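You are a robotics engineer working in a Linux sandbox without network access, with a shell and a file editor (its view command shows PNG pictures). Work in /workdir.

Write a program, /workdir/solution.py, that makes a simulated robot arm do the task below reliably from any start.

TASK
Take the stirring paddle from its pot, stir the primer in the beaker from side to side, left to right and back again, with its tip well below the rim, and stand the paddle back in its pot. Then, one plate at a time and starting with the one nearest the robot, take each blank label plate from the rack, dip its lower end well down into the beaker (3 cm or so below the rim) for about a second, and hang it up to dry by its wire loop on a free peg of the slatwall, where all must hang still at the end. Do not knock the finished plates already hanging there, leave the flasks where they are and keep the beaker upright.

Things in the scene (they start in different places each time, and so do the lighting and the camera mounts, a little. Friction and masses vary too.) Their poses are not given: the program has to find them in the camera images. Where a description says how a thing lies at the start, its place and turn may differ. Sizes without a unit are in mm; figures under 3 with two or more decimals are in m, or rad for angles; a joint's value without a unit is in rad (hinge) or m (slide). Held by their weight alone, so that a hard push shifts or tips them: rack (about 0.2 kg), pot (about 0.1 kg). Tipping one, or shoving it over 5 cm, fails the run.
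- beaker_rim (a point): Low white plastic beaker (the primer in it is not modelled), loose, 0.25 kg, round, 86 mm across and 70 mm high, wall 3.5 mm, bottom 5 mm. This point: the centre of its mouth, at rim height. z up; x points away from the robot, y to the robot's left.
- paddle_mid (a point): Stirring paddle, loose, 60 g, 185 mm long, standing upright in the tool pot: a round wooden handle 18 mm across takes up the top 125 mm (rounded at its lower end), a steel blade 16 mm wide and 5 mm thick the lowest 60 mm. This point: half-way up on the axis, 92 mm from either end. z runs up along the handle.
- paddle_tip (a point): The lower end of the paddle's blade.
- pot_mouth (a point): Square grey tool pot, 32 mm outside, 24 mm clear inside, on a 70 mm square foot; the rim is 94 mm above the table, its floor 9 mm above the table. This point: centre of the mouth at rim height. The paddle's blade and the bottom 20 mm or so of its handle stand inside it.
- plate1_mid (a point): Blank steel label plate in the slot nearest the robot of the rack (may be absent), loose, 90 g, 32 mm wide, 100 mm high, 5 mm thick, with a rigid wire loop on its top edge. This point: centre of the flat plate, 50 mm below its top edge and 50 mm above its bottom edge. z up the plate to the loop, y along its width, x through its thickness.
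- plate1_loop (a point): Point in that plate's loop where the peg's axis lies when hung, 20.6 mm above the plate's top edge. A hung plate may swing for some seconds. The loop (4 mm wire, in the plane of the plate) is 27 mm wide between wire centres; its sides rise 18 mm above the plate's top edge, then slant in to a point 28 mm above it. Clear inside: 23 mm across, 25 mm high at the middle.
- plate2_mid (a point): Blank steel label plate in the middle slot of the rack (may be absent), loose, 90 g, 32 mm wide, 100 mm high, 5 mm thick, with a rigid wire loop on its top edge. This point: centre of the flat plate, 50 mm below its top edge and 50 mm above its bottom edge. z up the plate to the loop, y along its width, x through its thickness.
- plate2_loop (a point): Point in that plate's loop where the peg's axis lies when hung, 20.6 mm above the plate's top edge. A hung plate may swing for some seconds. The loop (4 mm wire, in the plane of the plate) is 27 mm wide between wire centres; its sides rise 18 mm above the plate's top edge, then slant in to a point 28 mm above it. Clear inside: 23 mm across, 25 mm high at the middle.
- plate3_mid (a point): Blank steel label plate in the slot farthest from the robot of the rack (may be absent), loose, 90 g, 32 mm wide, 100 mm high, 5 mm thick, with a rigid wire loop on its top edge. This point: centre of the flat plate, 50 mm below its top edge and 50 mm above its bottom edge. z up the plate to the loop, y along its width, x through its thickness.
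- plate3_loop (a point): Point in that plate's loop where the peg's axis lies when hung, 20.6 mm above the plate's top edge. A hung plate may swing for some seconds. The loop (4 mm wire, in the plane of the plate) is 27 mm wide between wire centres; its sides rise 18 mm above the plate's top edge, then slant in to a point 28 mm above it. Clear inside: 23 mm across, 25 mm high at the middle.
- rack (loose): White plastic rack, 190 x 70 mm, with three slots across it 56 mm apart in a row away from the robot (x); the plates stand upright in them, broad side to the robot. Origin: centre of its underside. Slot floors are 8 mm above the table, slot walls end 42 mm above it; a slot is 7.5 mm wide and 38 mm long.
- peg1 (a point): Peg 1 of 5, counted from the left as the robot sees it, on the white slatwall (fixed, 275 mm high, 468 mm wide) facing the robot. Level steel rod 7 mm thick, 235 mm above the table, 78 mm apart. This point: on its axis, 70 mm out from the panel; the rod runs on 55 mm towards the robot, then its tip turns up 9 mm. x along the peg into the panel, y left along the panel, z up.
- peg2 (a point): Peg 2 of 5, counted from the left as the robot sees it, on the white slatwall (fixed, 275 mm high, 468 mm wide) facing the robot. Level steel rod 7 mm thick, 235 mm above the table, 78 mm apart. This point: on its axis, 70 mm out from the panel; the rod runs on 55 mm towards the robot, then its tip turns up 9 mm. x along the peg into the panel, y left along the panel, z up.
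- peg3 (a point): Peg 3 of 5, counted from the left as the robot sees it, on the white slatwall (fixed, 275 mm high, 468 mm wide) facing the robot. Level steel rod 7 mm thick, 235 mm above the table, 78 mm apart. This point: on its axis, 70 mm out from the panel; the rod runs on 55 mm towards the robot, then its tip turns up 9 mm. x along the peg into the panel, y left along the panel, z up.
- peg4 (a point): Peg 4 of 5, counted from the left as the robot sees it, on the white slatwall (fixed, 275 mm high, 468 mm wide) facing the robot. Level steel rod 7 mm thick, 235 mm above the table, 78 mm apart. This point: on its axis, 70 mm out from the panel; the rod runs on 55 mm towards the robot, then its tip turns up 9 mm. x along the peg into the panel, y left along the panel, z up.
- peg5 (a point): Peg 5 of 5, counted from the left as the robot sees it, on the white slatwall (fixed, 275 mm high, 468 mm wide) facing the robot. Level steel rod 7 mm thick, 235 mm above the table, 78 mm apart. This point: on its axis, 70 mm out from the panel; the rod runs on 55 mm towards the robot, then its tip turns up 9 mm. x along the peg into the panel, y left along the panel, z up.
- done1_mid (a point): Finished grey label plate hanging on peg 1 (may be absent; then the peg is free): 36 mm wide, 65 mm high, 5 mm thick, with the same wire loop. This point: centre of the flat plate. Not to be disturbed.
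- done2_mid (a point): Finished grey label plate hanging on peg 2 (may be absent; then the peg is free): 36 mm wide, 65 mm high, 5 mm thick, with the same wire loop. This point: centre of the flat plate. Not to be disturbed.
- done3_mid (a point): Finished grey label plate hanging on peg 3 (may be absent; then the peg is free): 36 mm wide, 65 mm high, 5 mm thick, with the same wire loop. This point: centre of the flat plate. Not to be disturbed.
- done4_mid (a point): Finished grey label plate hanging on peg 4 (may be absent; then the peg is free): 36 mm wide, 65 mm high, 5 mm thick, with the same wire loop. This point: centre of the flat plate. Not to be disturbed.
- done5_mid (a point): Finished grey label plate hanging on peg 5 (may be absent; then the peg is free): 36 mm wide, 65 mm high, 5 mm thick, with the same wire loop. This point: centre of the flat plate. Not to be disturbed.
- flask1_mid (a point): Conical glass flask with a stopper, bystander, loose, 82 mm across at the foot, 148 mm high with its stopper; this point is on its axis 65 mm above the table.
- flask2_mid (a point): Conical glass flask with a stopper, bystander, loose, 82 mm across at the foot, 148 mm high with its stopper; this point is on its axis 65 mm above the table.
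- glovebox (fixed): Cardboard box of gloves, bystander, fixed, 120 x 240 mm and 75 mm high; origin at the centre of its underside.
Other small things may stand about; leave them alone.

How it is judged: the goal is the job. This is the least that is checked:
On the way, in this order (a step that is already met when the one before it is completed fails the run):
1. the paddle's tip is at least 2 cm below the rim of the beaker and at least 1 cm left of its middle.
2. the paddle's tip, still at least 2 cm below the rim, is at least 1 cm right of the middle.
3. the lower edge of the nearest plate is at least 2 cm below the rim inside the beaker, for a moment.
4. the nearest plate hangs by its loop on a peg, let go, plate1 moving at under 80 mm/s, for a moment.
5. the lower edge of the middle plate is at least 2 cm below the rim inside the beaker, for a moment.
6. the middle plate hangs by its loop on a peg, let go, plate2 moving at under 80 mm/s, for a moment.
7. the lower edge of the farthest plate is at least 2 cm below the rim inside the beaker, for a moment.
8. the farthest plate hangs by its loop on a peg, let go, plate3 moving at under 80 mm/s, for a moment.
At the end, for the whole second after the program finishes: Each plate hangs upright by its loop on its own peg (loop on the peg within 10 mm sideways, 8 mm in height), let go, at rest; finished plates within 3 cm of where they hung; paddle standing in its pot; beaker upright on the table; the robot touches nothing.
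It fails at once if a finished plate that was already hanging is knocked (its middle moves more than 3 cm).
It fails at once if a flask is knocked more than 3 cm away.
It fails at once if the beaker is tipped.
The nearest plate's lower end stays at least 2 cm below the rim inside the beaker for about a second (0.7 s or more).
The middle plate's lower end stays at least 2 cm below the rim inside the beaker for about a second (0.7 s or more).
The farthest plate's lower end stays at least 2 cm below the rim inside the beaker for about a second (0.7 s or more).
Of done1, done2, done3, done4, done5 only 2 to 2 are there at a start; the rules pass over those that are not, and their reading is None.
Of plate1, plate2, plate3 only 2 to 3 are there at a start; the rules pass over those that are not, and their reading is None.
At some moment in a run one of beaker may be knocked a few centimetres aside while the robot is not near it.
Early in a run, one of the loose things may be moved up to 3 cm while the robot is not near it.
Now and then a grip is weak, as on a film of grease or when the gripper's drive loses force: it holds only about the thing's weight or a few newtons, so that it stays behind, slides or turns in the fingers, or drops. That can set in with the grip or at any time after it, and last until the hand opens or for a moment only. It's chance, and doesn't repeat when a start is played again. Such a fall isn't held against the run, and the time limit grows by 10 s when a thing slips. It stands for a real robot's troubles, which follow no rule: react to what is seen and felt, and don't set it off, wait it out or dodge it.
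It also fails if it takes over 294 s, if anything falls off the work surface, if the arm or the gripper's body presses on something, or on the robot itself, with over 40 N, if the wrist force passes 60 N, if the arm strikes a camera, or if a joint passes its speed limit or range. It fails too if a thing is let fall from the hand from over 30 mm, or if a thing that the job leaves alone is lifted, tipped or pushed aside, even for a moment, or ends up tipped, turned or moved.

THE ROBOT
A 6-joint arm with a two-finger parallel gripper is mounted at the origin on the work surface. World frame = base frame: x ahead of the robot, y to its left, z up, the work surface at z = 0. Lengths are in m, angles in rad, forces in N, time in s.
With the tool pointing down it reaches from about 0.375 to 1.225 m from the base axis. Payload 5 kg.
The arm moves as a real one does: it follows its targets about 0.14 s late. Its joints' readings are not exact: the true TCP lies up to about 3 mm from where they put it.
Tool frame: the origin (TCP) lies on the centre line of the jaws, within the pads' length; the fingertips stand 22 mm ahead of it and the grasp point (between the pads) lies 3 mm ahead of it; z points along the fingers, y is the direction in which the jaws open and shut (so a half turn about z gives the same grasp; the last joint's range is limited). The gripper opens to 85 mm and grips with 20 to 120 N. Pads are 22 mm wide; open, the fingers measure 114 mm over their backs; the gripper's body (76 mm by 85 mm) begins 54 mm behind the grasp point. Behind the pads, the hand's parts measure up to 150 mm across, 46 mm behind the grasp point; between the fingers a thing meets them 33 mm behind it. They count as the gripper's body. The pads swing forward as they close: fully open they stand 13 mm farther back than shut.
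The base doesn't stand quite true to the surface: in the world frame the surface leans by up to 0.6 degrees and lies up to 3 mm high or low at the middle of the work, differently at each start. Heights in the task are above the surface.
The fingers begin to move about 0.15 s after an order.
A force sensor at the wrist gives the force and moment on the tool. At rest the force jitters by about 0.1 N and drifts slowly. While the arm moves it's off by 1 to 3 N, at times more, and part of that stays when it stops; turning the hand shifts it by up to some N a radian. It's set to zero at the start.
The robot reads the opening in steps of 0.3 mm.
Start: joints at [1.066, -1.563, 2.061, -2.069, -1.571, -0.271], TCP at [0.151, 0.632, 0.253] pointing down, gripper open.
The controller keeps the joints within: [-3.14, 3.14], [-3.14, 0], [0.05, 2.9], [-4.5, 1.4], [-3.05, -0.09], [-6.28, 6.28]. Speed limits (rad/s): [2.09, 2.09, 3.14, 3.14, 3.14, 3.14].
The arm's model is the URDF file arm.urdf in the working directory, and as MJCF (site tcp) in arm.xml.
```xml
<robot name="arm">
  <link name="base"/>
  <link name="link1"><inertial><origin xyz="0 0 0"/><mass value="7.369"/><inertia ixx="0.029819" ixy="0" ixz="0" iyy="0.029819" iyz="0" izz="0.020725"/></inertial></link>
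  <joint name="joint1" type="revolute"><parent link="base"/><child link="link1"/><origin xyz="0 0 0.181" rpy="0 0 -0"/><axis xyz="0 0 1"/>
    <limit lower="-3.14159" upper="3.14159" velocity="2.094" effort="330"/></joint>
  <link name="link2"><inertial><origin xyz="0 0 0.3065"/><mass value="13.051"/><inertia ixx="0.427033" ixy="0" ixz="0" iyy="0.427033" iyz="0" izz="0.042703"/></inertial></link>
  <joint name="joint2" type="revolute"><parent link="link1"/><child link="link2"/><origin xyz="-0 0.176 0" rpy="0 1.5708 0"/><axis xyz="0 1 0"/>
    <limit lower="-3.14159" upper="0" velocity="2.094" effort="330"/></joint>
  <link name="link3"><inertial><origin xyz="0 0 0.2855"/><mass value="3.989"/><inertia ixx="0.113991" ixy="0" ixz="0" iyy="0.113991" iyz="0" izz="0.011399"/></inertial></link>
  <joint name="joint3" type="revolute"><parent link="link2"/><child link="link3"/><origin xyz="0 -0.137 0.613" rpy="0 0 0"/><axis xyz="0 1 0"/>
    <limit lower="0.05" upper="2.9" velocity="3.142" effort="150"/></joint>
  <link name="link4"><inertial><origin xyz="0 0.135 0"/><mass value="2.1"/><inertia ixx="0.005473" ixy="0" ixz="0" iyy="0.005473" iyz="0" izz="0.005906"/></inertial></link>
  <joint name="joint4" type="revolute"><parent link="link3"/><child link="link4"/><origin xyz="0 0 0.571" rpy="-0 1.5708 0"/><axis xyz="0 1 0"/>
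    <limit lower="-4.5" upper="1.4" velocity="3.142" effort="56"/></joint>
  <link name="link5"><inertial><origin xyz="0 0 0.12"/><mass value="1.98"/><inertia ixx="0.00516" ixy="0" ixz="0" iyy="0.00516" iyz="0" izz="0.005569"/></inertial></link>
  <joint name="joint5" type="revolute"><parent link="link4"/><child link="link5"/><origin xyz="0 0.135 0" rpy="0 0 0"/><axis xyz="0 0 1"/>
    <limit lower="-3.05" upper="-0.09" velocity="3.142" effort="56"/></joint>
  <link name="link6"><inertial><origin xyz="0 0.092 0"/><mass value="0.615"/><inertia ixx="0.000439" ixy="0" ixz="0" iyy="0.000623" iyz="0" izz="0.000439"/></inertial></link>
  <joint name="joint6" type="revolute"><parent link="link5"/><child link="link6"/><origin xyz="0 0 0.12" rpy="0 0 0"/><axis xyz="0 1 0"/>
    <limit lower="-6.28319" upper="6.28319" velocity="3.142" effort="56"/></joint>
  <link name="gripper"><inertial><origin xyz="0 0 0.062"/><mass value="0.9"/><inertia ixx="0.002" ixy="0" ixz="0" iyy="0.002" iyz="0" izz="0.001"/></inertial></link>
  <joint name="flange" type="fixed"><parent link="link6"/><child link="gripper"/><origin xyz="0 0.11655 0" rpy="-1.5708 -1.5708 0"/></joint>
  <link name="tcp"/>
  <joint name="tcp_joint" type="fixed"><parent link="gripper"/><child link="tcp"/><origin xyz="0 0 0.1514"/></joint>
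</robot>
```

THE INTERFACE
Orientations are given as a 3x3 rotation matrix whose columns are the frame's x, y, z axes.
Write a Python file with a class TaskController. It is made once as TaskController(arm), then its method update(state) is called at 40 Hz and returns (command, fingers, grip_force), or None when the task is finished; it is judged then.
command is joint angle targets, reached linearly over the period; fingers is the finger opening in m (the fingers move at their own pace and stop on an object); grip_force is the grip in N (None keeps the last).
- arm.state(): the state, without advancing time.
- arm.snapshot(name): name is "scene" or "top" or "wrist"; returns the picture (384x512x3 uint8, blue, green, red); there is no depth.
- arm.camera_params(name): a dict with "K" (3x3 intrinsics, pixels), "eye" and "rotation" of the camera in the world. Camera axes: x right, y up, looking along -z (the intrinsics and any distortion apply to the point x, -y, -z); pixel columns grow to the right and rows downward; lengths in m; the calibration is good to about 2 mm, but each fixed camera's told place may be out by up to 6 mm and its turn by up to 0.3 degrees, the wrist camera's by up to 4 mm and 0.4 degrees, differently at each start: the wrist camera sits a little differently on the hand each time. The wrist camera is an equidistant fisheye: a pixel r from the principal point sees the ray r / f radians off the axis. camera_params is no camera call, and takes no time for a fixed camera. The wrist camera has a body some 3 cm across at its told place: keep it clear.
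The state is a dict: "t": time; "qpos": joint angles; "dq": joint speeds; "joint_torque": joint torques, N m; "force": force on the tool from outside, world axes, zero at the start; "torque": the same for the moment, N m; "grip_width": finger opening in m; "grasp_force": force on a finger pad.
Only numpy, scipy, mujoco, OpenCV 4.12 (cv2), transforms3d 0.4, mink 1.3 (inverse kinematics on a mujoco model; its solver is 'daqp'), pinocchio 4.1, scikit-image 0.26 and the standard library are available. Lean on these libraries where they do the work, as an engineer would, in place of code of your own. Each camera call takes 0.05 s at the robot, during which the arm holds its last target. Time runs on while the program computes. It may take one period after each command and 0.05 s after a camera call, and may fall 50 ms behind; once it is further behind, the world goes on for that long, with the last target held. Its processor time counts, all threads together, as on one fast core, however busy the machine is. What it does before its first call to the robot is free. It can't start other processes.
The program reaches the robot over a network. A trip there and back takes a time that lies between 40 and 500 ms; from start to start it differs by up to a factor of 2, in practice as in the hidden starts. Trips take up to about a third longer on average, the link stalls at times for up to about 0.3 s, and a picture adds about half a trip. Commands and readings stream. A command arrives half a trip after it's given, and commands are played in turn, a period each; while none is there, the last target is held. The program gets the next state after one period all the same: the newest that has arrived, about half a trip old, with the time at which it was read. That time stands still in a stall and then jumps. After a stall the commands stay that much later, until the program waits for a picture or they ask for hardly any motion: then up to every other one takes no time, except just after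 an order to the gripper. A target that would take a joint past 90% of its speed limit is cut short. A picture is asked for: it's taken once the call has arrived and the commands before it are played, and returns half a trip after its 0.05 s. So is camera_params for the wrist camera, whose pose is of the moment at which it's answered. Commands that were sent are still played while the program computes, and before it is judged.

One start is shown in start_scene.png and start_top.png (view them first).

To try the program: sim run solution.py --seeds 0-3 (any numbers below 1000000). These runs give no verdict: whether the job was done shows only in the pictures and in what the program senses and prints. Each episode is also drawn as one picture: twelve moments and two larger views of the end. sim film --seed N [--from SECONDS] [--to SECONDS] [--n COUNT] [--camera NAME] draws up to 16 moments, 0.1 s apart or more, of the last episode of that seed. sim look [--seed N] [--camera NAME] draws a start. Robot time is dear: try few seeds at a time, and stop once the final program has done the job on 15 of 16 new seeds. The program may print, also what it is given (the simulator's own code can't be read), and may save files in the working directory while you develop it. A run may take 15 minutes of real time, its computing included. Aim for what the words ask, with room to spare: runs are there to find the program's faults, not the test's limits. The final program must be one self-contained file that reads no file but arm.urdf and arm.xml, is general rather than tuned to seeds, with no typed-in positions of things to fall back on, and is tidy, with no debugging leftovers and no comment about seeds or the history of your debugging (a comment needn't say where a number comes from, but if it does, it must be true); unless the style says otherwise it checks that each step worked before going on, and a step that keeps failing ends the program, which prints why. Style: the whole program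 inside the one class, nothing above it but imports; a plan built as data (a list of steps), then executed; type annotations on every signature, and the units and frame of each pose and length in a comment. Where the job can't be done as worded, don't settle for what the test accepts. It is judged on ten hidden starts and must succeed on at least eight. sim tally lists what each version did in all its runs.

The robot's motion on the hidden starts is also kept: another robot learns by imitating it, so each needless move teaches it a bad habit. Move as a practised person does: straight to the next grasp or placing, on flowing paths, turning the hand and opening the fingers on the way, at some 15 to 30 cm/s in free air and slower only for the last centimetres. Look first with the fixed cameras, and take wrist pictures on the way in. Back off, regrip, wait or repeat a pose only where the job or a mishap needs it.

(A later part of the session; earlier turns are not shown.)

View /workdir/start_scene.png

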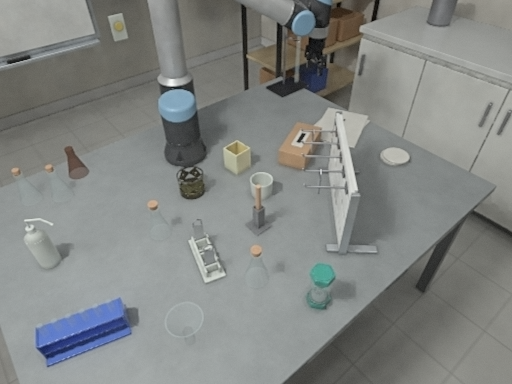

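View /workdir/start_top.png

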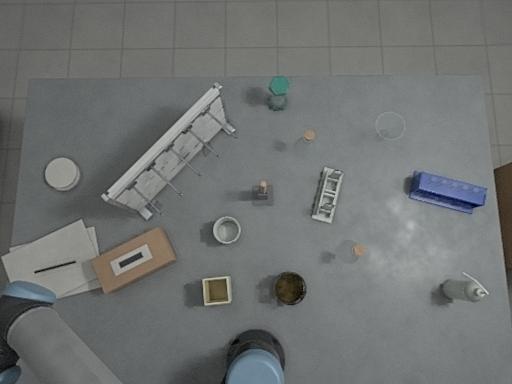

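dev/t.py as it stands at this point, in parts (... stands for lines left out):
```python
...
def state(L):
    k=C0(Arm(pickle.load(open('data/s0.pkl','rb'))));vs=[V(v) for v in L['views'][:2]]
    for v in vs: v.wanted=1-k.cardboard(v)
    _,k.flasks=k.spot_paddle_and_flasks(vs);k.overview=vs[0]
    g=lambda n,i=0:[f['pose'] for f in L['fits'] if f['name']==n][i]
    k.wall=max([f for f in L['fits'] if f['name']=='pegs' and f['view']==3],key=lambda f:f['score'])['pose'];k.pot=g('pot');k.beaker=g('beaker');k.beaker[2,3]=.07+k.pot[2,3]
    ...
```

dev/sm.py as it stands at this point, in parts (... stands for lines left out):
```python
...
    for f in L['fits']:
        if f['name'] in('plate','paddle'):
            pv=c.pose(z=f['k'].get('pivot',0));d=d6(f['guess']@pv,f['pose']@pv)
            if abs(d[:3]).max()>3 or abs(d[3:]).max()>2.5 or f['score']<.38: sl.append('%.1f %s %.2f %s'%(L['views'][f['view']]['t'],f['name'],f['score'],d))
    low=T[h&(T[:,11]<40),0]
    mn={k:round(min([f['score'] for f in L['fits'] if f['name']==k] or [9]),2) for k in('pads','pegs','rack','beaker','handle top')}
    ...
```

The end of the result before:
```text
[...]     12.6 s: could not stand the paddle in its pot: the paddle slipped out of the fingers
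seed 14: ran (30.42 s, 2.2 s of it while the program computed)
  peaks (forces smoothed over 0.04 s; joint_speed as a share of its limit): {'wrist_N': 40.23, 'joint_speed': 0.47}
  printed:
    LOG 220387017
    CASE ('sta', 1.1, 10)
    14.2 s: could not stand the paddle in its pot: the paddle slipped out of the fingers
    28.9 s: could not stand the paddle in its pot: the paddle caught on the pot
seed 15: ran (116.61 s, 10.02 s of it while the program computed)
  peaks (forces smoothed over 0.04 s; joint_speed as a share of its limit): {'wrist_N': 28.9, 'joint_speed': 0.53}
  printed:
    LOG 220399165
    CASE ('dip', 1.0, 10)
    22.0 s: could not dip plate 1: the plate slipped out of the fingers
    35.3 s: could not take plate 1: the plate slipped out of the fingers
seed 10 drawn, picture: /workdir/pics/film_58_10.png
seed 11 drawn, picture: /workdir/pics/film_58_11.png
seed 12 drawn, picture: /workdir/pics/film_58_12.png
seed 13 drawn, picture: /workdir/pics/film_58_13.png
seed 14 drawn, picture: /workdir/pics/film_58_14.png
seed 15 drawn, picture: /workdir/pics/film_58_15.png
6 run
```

```bash
cd /workdir; python dev/rec.py 220334844 220334500 220334703 220387017;cp pics/z.png pics/z1.png; python dev/rec.py 220399165; cp pics/z.png pics/z2.png; python dev/an.py 220387017 24 31;python dev/sm.py 220334844 220334500 220387017 220399165
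```

View /workdir/pics/z1.png

View /workdir/pics/z2.png

```text
220334844 10 28.3 [0.49, 0.45, 0.44, 0.44, 0.43, 0.42, 0.37, 0.37] [507. 144.   2.] z axis [-0.22  0.98 -0.  ]
220334844 11 33.4 [0.45] [506. 140.   1.] z axis [-0.22  0.98  0.  ]
220334500 8 23.0 [0.64, 0.49, 0.46, 0.44, 0.41, 0.4, 0.36, 0.36] [ 458. -170.   -1.] z axis [-1.    0.03 -0.  ]
220334500 9 26.9 [0.65] [ 460. -169.   -4.] z axis [-1.    0.03  0.01]
220334500 10 44.0 [0.57, 0.57, 0.53, 0.47, 0.46, 0.45, 0.44, 0.44] [456.  46.   4.] z axis [-0.04  0.03  1.  ]
220334500 11 48.1 [0.3] [457.  35.   2.] z axis [-0.1   0.2   0.98]
220334500 12 49.6 [0.57, 0.48, 0.47, 0.4, 0.4, 0.38, 0.37, 0.34] [412.  79.   0.] z axis [-0.11  0.1   0.99]
220334500 13 53.8 [0.61] [419.  32.   1.] z axis [0.23 0.66 0.71]
220334500 14 66.4 [0.53, 0.51, 0.49, 0.48, 0.48, 0.47, 0.46, 0.43] [406.  80.   2.] z axis [-0.02 -0.06  1.  ]
220334500 15 70.7 [0.47] [400.  79.   1.] z axis [ 0.1  -0.08  0.99]
220334703 6 13.4 [0.81, 0.81, 0.8, 0.8, 0.7, 0.69, 0.68, 0.67] [427. 179.   6.] z axis [-0.41 -0.57  0.71]
220334703 7 15.8 [0.81, 0.81, 0.8, 0.74, 0.72, 0.69, 0.67, 0.66] [430. 177.   5.] z axis [-0.42 -0.54  0.73]
220334703 8 19.3 [0.71] [432. 182.  11.] z axis [-0.48 -0.61  0.63]
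220387017 6 15.2 [0.82, 0.82, 0.82, 0.82, 0.82, 0.64, 0.57, 0.04] [455. -69.   9.] z axis [ 0.42 -0.91  0.01]
220387017 7 20.6 [0.81] [455. -70.  10.] z axis [ 0.42 -0.91  0.01]
220399165 8 23.1 [0.71, 0.71, 0.53, 0.53, 0.5, 0.47, 0.47, 0.0] [ 496. -430.    2.] z axis [-0.16 -0.99 -0.01]
220399165 9 28.8 [0.73] [ 499. -433.   -3.] z axis [-0.15 -0.99  0.01]
220399165 10 38.7 [0.72, 0.71, 0.53, 0.5, 0.49, 0.48, 0.45, 0.0] [ 497. -430.    1.] z axis [-0.15 -0.99  0.  ]
220399165 11 44.1 [0.71] [ 498. -433.   -3.] z axis [-0.14 -0.99  0.02]
220399165 12 61.9 [0.42, 0.41, 0.41, 0.4, 0.39, 0.38, 0.38, 0.37] [449.  75.   5.] z axis [0.07 0.08 0.99]
220399165 13 66.1 [0.71, 0.71, 0.58, 0.52, 0.46, 0.43, 0.42, 0.41] [473.  85.   1.] z axis [ 0.87 -0.49  0.  ]
220399165 14 72.2 [0.79] [473.  85.  -2.] z axis [ 0.88 -0.47  0.01]
220399165 15 93.0 [0.67, 0.67, 0.51, 0.49, 0.44, 0.41, 0.38, 0.36] [ 365. -221.    1.] z axis [0.43 0.9  0.  ]
220399165 16 97.9 [0.73] [ 361. -222.   -1.] z axis [0.44 0.9  0.01]
8 26.7 stand the pad pot 0.56 [-1.3 -2.6 -0.2  0.   0.  -3.7] [ 595.1 -178.6   -1.3]
220334844 T=33 weak [ 7.333 26.833] {'pads': 0.85, 'pegs': 0.34, 'rack': 0.75, 'beaker': 0.61, 'handle top': 0.85} 
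   F:  
   held: 9.3 paddle 0.73 [-0.6 -0.  18.1  0.2 -0.  -0. ] ; 14.1 paddle 0.72 [-6.6 -0.  10.   0.5 -2.2  0. ] ; 23.3 plate 0.67 [-1.  -0.  17.9  0.5 -0.  -0. ] ; 27.1 plate -0.01 [-0.4  0.   2.7 -0.  -0.4  0. ] ; 27.1 plate 0.14 [ 3.8  0.  -2.1 -0.1  0.6 -0. ]
220334500 T=75 weak [ 7.175 21.808] {'pads': 0.81, 'pegs': 0.24, 'rack': 0.55, 'beaker': 0.65, 'handle top': 0.87} 
   F: 30.4 take plat [-7.  4. 17.] ; 37.1 take plat [ 5.  0. 24.] 
   held: 9.2 paddle 0.66 [ -3.6   0.  -22.3   1.3   5.7   0. ] ; 14.1 paddle 0.73 [-2.3  0.  14.3 -0.2 -0.7  0. ]
220387017 T=29 weak [ 7.767 14.125] {'pads': 0.8, 'pegs': 0.43, 'rack': 9, 'beaker': 0.58, 'handle top': 0.8} 
   F: 23.0 take the  [-0.  0. 11.] ; 28.2 stand the [ 3.  4. 50.] 
   held: 9.9 paddle 0.71 [ 0.  -0.  18.3  0.  -0.6 -0. ]
220399165 T=115 weak [ 7.3   35.175] {'pads': 0.79, 'pegs': 0.32, 'rack': 0.59, 'beaker': 0.06, 'handle top': 0.81} 
   F: 33.4 take plat [-2.  2. 11.] ; 48.7 take plat [-2.  2. 11.] ; 76.0 take plat [-12.   2.  25.] ; 89.0 take plat [-2.  1. 10.] ; 103.1 take plat [-6. 12. 27.] 
   held: 9.7 paddle 0.70 [-1.2  0.  -4.8  0.   0.9  0. ] ; 9.7 paddle 0.69 [-2.7  0.  10.4  0.2  0.4  0. ] ; 14.6 paddle 0.69 [-1.7 -0.  -5.3  0.   0.4 -0. ] ; 14.6 paddle 0.68 [-4.3 -0.   8.9  0.2 -0.6 -0. ]
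```

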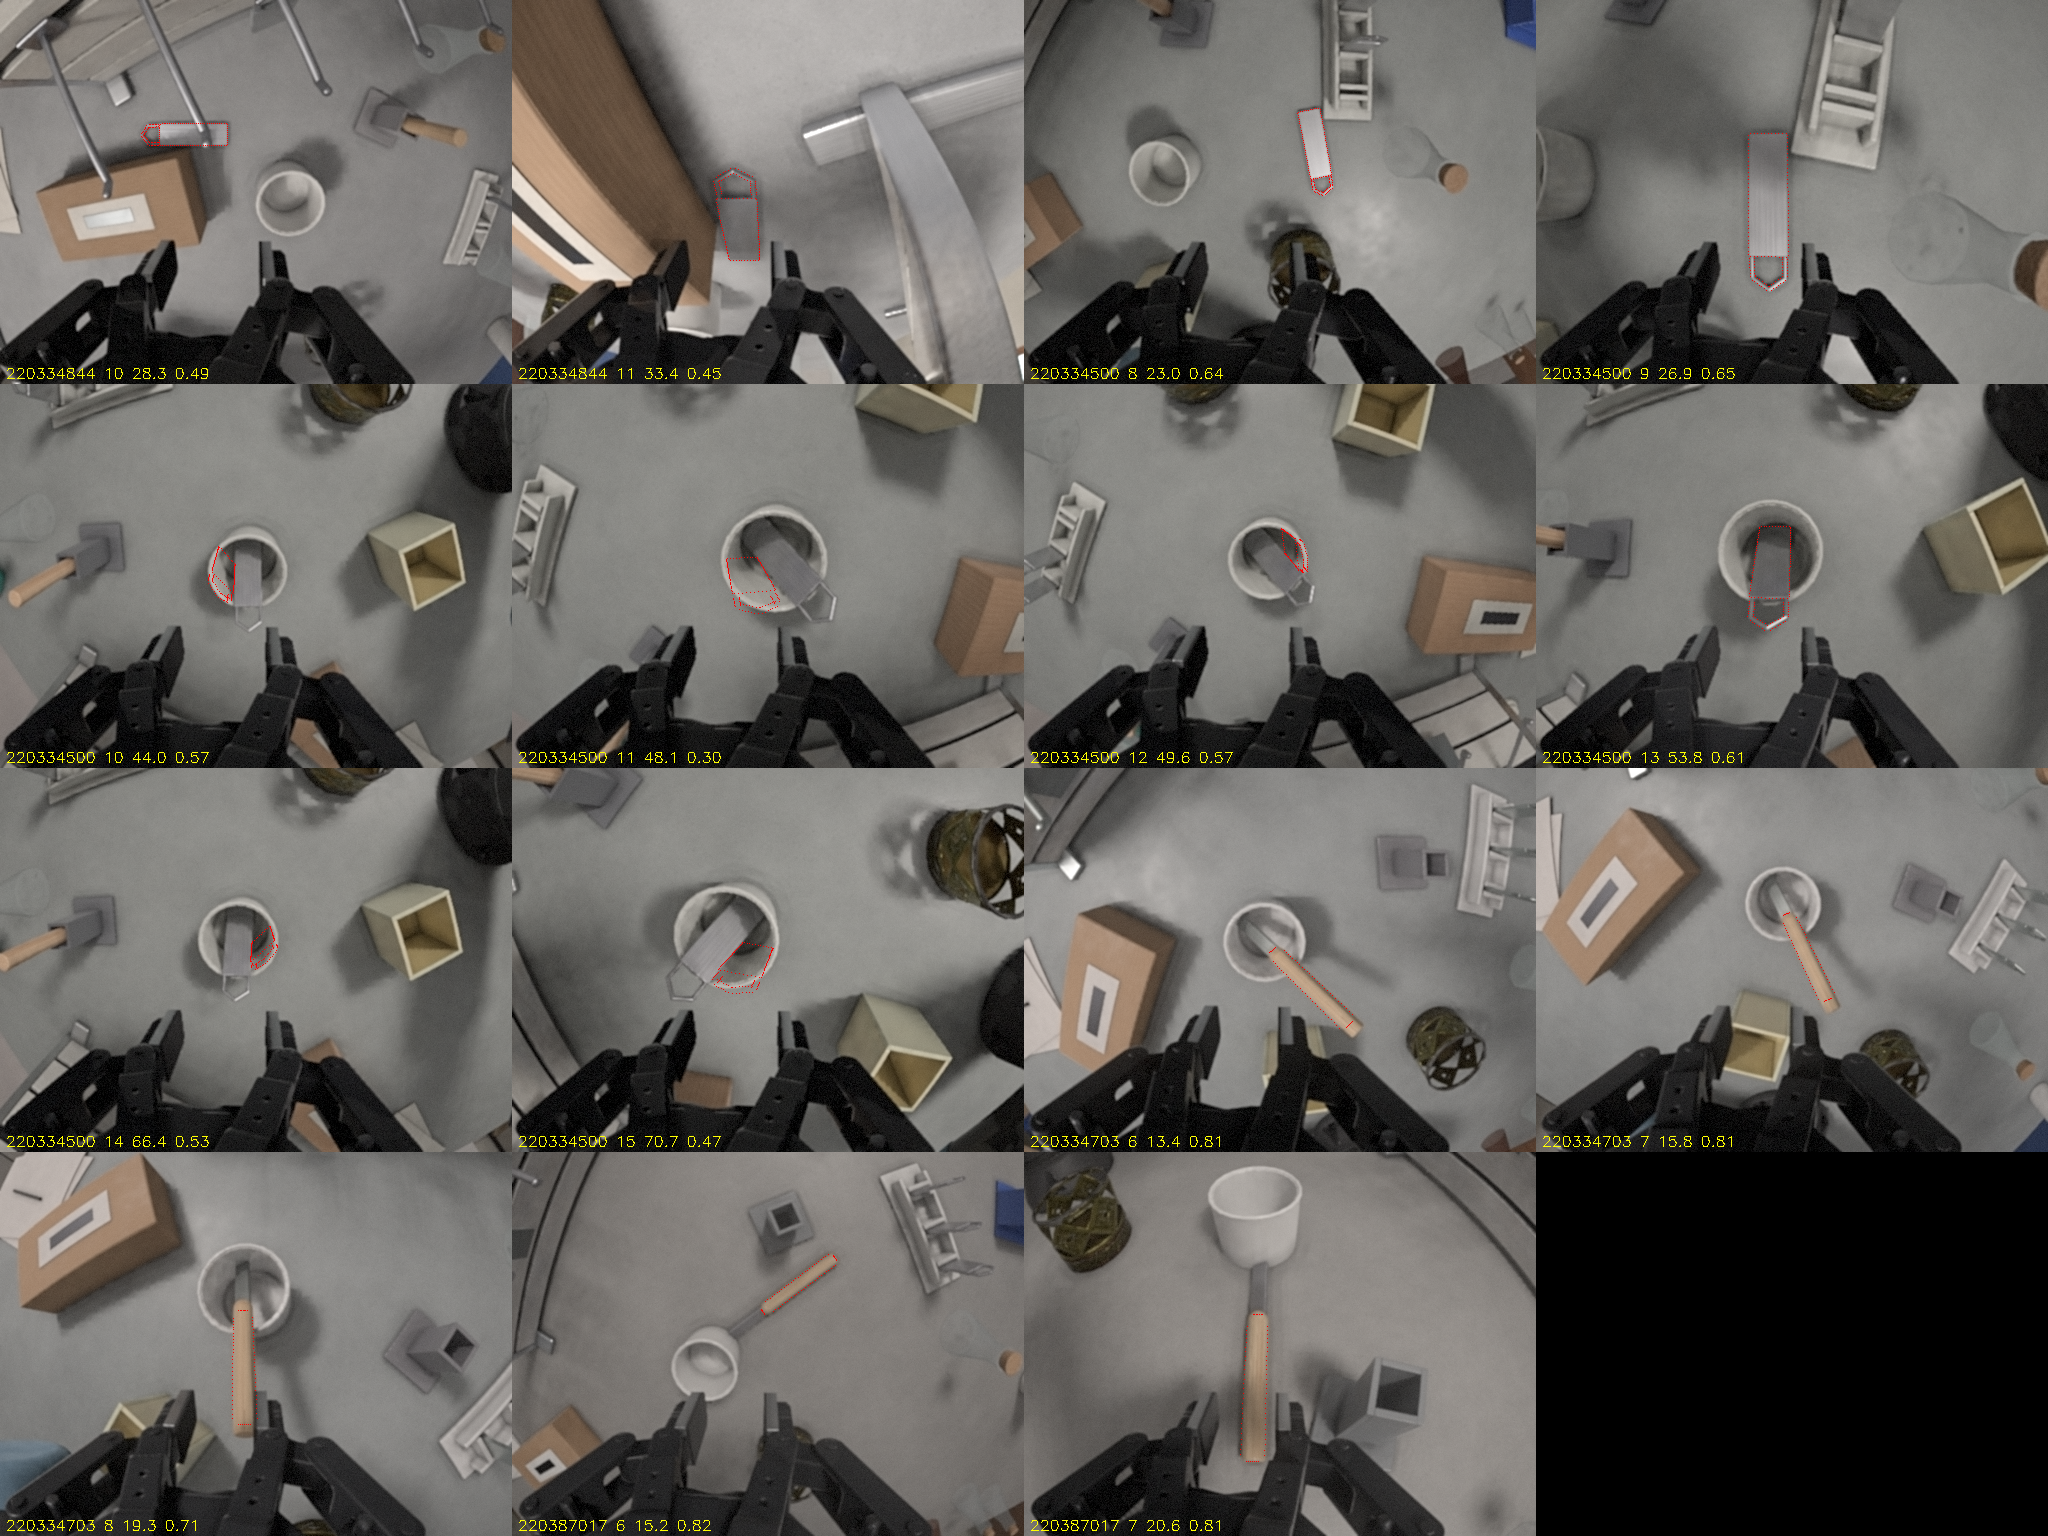

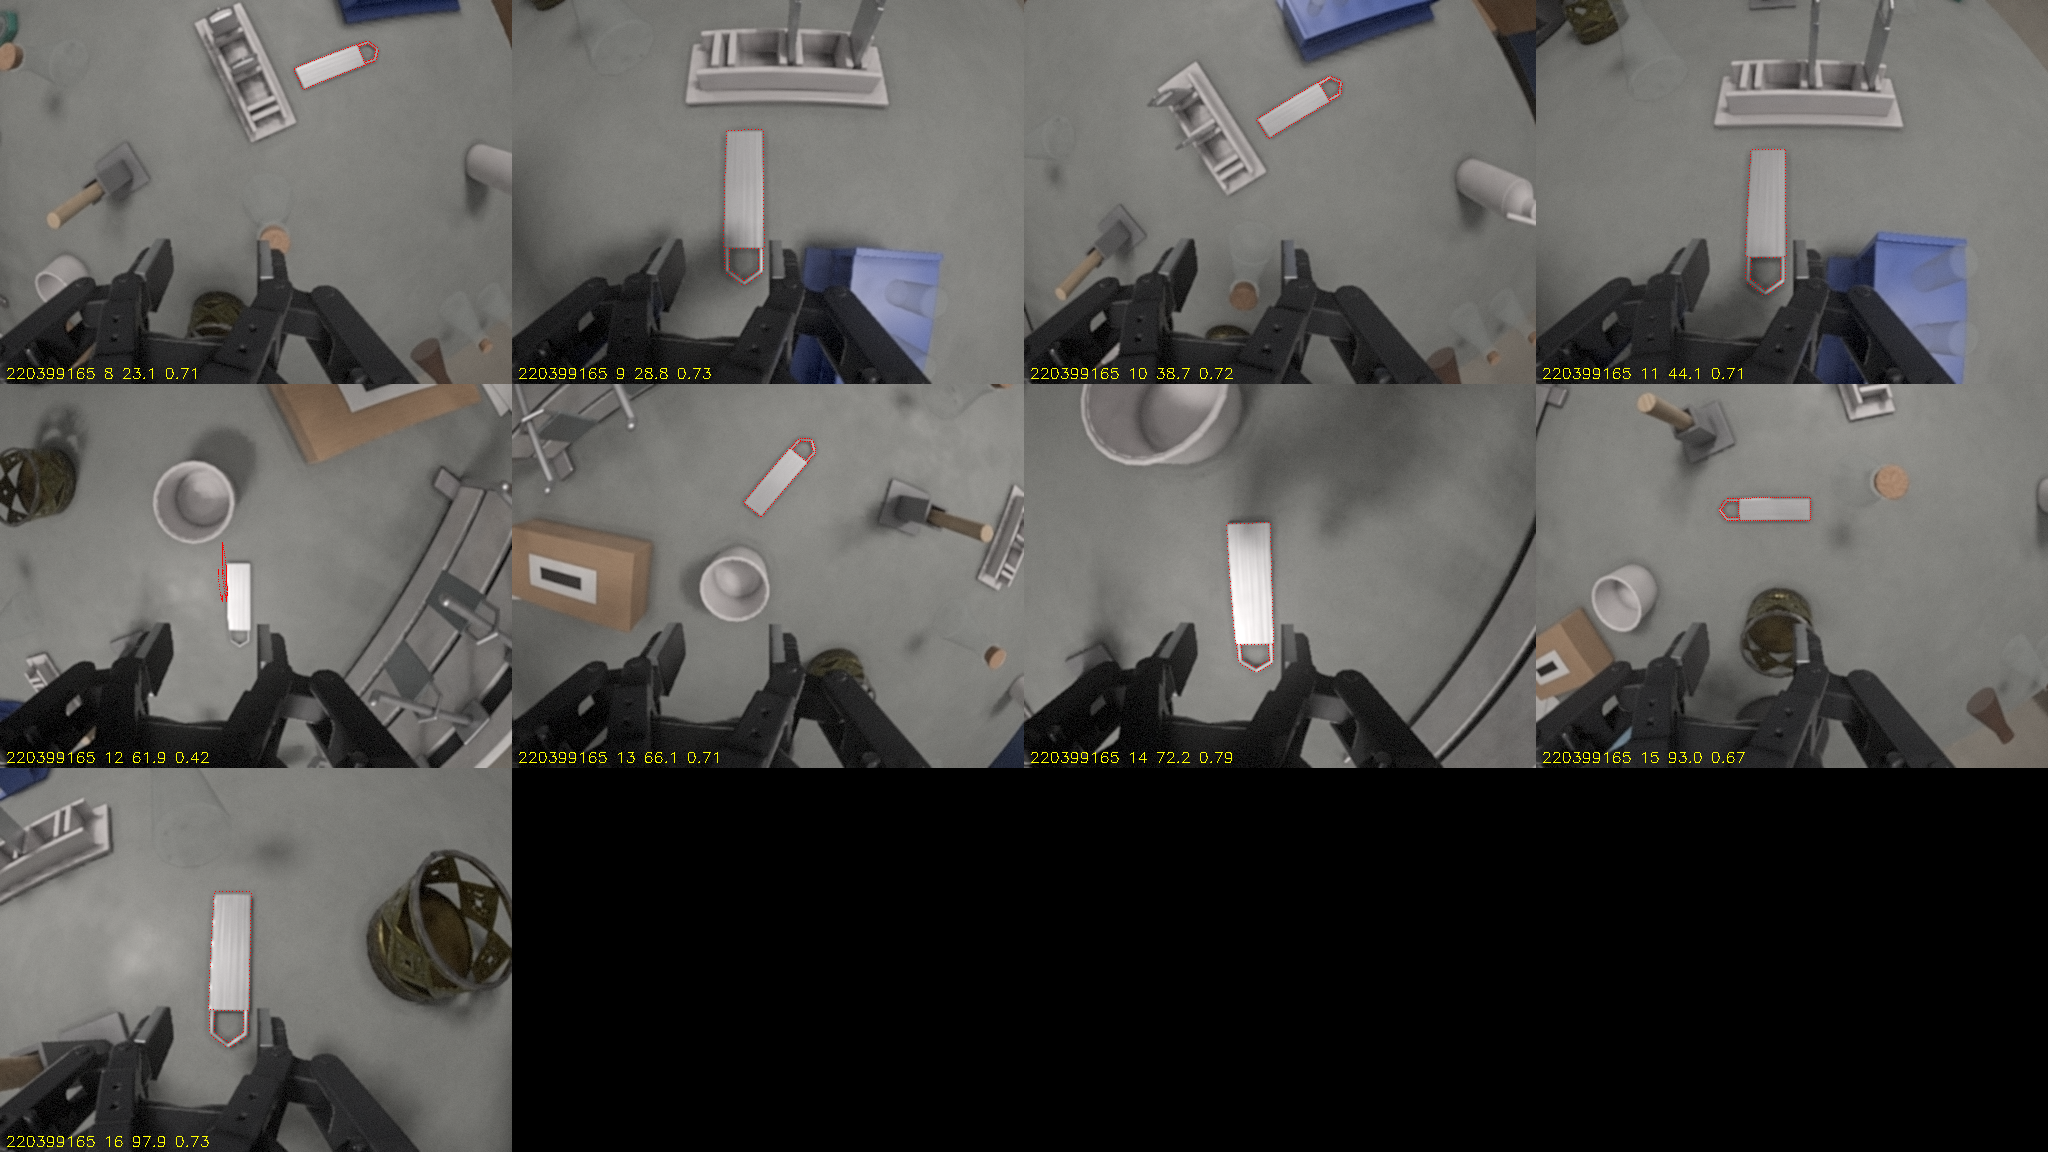

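```bash
cd /workdir/dev; python - <<'E'
from ed import Ed
e=Ed()
e.r('''        for field in source.fields:
            field[fingertips:] = 0
''','''        rim = np.int32(self.project(view, self.apply(self.beaker, self.arc(41.2, 0, 40, True)[:, :3])).round())
        for field in source.fields:
            field[fingertips:] = 0
            cv2.polylines(field, [rim], True, (0, 0, 0, 0), 7)
''')
e.r("            if best > (0.7 if thing is self.paddle else 0.45):","            if best > (0.65 if thing is self.paddle else 0.43):")
e.r("(0.55 if thing is self.paddle else 0.38), f","(0.5 if thing is self.paddle else 0.35), f")
e.r("if score < 0.38:  # it may","if score < 0.35:  # it may")
e.r("min(0.8 * score, 0.38 + 0.08 * score)","min(0.7 * score, 0.33 + 0.08 * score)")
e.r("        self.overview = views[0]\n","")
e.r('''        panel = self.apply(self.wall''','''        self.overview = views[0]
        rows, columns = np.nonzero(self.on_plane(views[0], 1 - views[0].wanted, 0.075)[::6, ::6] > 0.5)
        self.glovebox = np.c_[self.GRID_X[6 * rows], self.GRID_Y[6 * columns]]  # points all over it, world x and y, m
        panel = self.apply(self.wall''')
e.r("        balls = np.vstack([balls, standing])\n","        balls = np.vstack([balls, standing, *[(x, y, z, 0.0) for x, y in self.glovebox for z in (0.075, 0.045, 0.015)]])\n")
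e.r('''        return 100 * max(0.025 - room, 0)''','''        camera = min(self.apply(pose, self.mount[:3, 3])[2] for pose in poses)  # low down it may meet things not modelled
        return 100 * max(0.12 - camera, 0) + 100 * max(0.025 - room, 0)''')
e.r("self.lean_in_beaker, 5 + tilt)","self.lean_in_beaker, 4 + 2 * tilt)")
e.r('''            yield from self.grip(thing, self.FIRM_GRIP if flat or then else self.GRIP)
            self.way_out = [(self.raised(self.target, 0.015), self.SLOW), (way[1], self.NEAR), (way[0], self.FAST)]
''','''            self.way_out = [(self.raised(self.target, 0.015), self.SLOW), (way[1], self.NEAR), (way[0], self.FAST)]
            yield from self.grip(thing, self.FIRM_GRIP if then else self.GRIP)
''')
e.r("            self.way_out = [(self.target @ self.pose(z=-0.06), self.NEAR)]\n","")
e.r('''        yield from self.grip(paddle)
        self.way_out = [(self.raised(grasp, 0.125), self.FAST)]
''','''        self.way_out = [(self.raised(grasp, 0.125), self.FAST)]
        yield from self.grip(paddle)
''')
e.r('''        yield from self.grip(plate)
        self.way_out = [(self.raised(grasp, 0.07), self.NEAR)]
''','''        self.way_out = [(self.raised(grasp, 0.07), self.NEAR)]
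        yield from self.grip(plate)
''')
e.r("        pose = min((self.leaning(thing, azimuth, 0.3)",'''        beside = self.placed((*self.beaker[:2, 3], self.HIGH), self.heading(self.target)) @ self.pose(-0.03, -0.1)
        yield from self.travel(self.tool(beside))
        self.require(self.see_beaker(self.wrist_view(), 0.08), "the beaker is not in sight")
        pose = min((self.leaning(thing, azimuth, 0.2)''')
e.r('''            heading = np.arctan2(self.target[0, 1], -self.target[1, 1])
''','')
e.r("self.HIGH - 0.04), heading))","self.HIGH - 0.04), self.heading(self.target)))")
e.r("(np.arctan2(pose[0, 1], -pose[1, 1]) for pose in (start, goal))","self.heading(start), self.heading(goal)")
e.r("    @staticmethod\n    def apply(",'''    @staticmethod
    def heading(tcp: np.ndarray) -> float:
        """The direction (rad from the world's x) of the hand's camera side, however the hand is tilted about its jaws."""
        return float(np.arctan2(tcp[0, 1], -tcp[1, 1]))

    @staticmethod
    def apply(''')
e.r('''        beaker, score = self.fit(view, self.edges["beaker"], self.beaker, (0.05, 0.05, 0, 0, 0, 0), samples=3000)
        if score > 0.35:
            self.beaker = beaker
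''',"        self.see_beaker(view, 0.07)\n")
e.between("            reach = 0.075 + extra","    def best_turn",'''            if self.see_beaker(view, 0.075 + extra):
                return rim()
        raise self.StepFailed("the beaker is not in sight")

''')
e.r("    def see_load(",'''    def see_beaker(self, view: SimpleNamespace, reach: float) -> bool:
        """Updates the beaker's place, which may be out by `reach` (m), if the view shows it."""
        beaker, score = self.fit(view, self.edges["beaker"], self.beaker, (reach, reach, 0.004, 0, 0, 0), samples=5000)
        if score > 0.32:
            self.beaker = self.placed((*beaker[:2, 3], self.pot[2, 3] + self.BEAKER_RIM), 0.0)
        return score > 0.32

    def see_load(''')
e.r("if slid_score > steady_score + 0.08:","if slid_score > max(steady_score + 0.12, 0.55 if thing is self.paddle else 0.3):")
e.r("(self.raised(seated, entry - 0.008), 0.05)","(self.raised(seated, entry - 0.008), 0.05 if paddle.lost is None else 0.015)")
e.r('''                if isinstance(failure, self.Dropped):
                    self.load, thing.lost''','''                if isinstance(failure, self.Dropped):
                    self.load, thing.lost''')
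e.r('''        for _ in range(6):
            self.fingers = thing.width + self.PLAY
            yield from self.search(thing)''','''        for _ in range(6):
            if self.load is thing:  # an earlier try broke off on the way
                yield from self.lay_in_the_open(thing)
            self.fingers = thing.width + self.PLAY
            yield from self.search(thing)''')
e.save()
E
cd ..; sed -i "s/k.overview=vs\[0\]/k.overview=vs[0];k.glovebox=np.zeros((0,2))/; s/for n,idx,pad in(.*/for n,idx,pad in((220334500,[10,12,14],0),(220399165,[12,13],0),(220334703,[6,7],1),(219519772,[6],1),(219592580,[6,12],1),(219519780,[9],0),(219602382,[9],0),(219519673,[8,12,14],0),(220334844,[10],0)):/" dev/t.py; python dev/t.py; sed -i 's/T\[:,11\]<40/T[:,11]<24/; s/if abs(d\[:3\])/if f["k"]["samples"]>3000: d[2]-=17\n            if abs(d[:3])/' dev/sm.py;  sh dev/go.sh 100-107
```

View /workdir/pics/z.png

```text
220334500 10 0.41 [0.443 0.093 0.004] [ 0.737 -0.021  0.675] ('lean_in_beaker', np.float64(9.9), 'slant 0.43', 'tilt -0.40') 2.4 0.0
220334500 12 0.44 [0.42  0.037 0.001] [0.671 0.044 0.741] ('lean_in_beaker', np.float64(10.5), 'slant 0.34', 'tilt -0.40') 2.0 0.0
220334500 14 0.46 [0.428 0.057 0.002] [-0.046  0.007  0.999] (None, np.float64(1.4), 'slant 0.05', 'tilt -0.00') 1.8 0.0
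220399165 12 0.39 [0.47  0.087 0.001] [ 1.     0.    -0.004] ('lay_in_the_open', np.float64(0.0), 'slant 0.00', 'tilt -1.57') 2.8 0.2
220399165 13 0.72 [0.473 0.085 0.   ] [1.    0.    0.003] ('lay_in_the_open', np.float64(0.2), 'slant 0.00', 'tilt 1.57') 2.6 0.3
220334703 6 0.6 [0.433 0.188 0.006] [ 1.     0.    -0.003] ('lay_in_the_open', np.float64(1.3), 'slant 0.00', 'tilt -1.57') 3.0 0.2
220334703 7 0.73 [0.43  0.177 0.005] [0.676 0.026 0.737] (None, np.float64(0.2), 'slant 0.19', 'tilt -0.55') 2.5 0.1
219519772 6 0.81 [0.409 0.02  0.012] [ 0.807 -0.096  0.583] (None, np.float64(6.5), 'slant 0.11', 'tilt -1.00') 2.4 0.0
219592580 6 0.73 [0.422 0.011 0.006] [0.798 0.107 0.592] (None, np.float64(0.8), 'slant 0.79', 'tilt -0.15') 2.3 0.0
219592580 12 0.75 [ 0.402 -0.075  0.006] [0.789 0.086 0.609] (None, np.float64(0.4), 'slant 0.37', 'tilt -0.55') 2.4 0.0
219519780 9 0.24 [ 0.601 -0.007  0.013] [0. 1. 0.] StepFailed('there is no room for the hand where the plate lies') 3.4 0.0
219602382 9 0.38 [ 0.479 -0.428  0.015] [0. 1. 0.] StepFailed('there is no room for the hand where the plate lies') 2.9 0.0
219519673 8 0.59 [ 0.482 -0.126 -0.002] [1.    0.    0.004] ('lay_in_the_open', np.float64(0.0), 'slant 0.00', 'tilt -1.57') 2.6 0.2
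219519673 12 0.51 [ 0.497  0.037 -0.001] [ 0.585 -0.017  0.811] ('lean_in_beaker', np.float64(15.1), 'slant 0.23', 'tilt -0.40') 1.9 0.0
219519673 14 0.41 [0.483 0.057 0.002] [0.359 0.007 0.933] (None, np.float64(8.8), 'slant 0.37', 'tilt 0.00') 1.9 0.0
220334844 10 0.49 [0.507 0.144 0.002] [ 1.    -0.    -0.002] ('lean_in_beaker', np.float64(5.6), 'slant 0.52', 'tilt -1.05') 2.7 0.2
seed 100: ran (60.29 s, 1.74 s of it while the program computed)
  peaks (forces smoothed over 0.04 s; joint_speed as a share of its limit): {'wrist_N': 12.64, 'joint_speed': 0.42}
  printed:
    LOG 220951672
    58.8 s: done, 3 plates hung.
seed 101: ran (53.27 s, 1.39 s of it while the program computed)
  peaks (forces smoothed over 0.04 s; joint_speed as a share of its limit): {'wrist_N': 11.24, 'joint_speed': 0.4}
  printed:
    LOG 220951760
    21.6 s: could not dip plate 1: the plate slipped out of the fingers
    38.4 s: could not dip plate 3: the plate slipped out of the fingers
    51.7 s: done, 2 plates hung.
seed 102: ran (52.79 s, 1.68 s of it while the program computed)
  peaks (forces smoothed over 0.04 s; joint_speed as a share of its limit): {'wrist_N': 14.06, 'joint_speed': 0.46}
  printed:
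    LOG 220951444
    51.2 s: done, 2 plates hung.
seed 103: ran (51.41 s, 1.66 s of it while the program computed)
  peaks (forces smoothed over 0.04 s; joint_speed as a share of its limit): {'wrist_N': 12.13, 'joint_speed': 0.43}
  printed:
    LOG 220951537
    49.7 s: done, 2 plates hung.
seed 104: ran (63.07 s, 1.56 s of it while the program computed)
  peaks (forces smoothed over 0.04 s; joint_speed as a share of its limit): {'wrist_N': 13.22, 'joint_speed': 0.39}
  printed:
    LOG 221043670
    61.5 s: done, 3 plates hung.
seed 105: stopped at 9.05 s: the force at the wrist passed 60 N (9.05 s, 0.65 s of it while the program computed)
  peaks (forces smoothed over 0.04 s; joint_speed as a share of its limit): {'wrist_N': 63.42, 'joint_speed': 0.41}
  printed:
    LOG 221053717
seed 106: ran (48.0 s, 1.53 s of it while the program computed)
  peaks (forces smoothed over 0.04 s; joint_speed as a share of its limit): {'wrist_N': 18.6, 'joint_speed': 0.44}
  printed:
    LOG 221080406
    46.4 s: done, 2 plates hung.
seed 107: ran (48.34 s, 1.44 s of it while the program computed)
  peaks (forces smoothed over 0.04 s; joint_speed as a share of its limit): {'wrist_N': 13.47, 'joint_speed': 0.46}
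  printed:
    LOG 221088326
    46.8 s: done, 2 plates hung.
seed 100 drawn, picture: /workdir/pics/film_66_100.png
seed 101 drawn, picture: /workdir/pics/film_66_101.png
seed 102 drawn, picture: /workdir/pics/film_66_102.png
seed 103 drawn, picture: /workdir/pics/film_66_103.png
seed 104 drawn, picture: /workdir/pics/film_66_104.png
seed 105 drawn, picture: /workdir/pics/film_66_105.png
seed 106 drawn, picture: /workdir/pics/film_66_106.png
seed 107 drawn, picture: /workdir/pics/film_66_107.png
8 run
```

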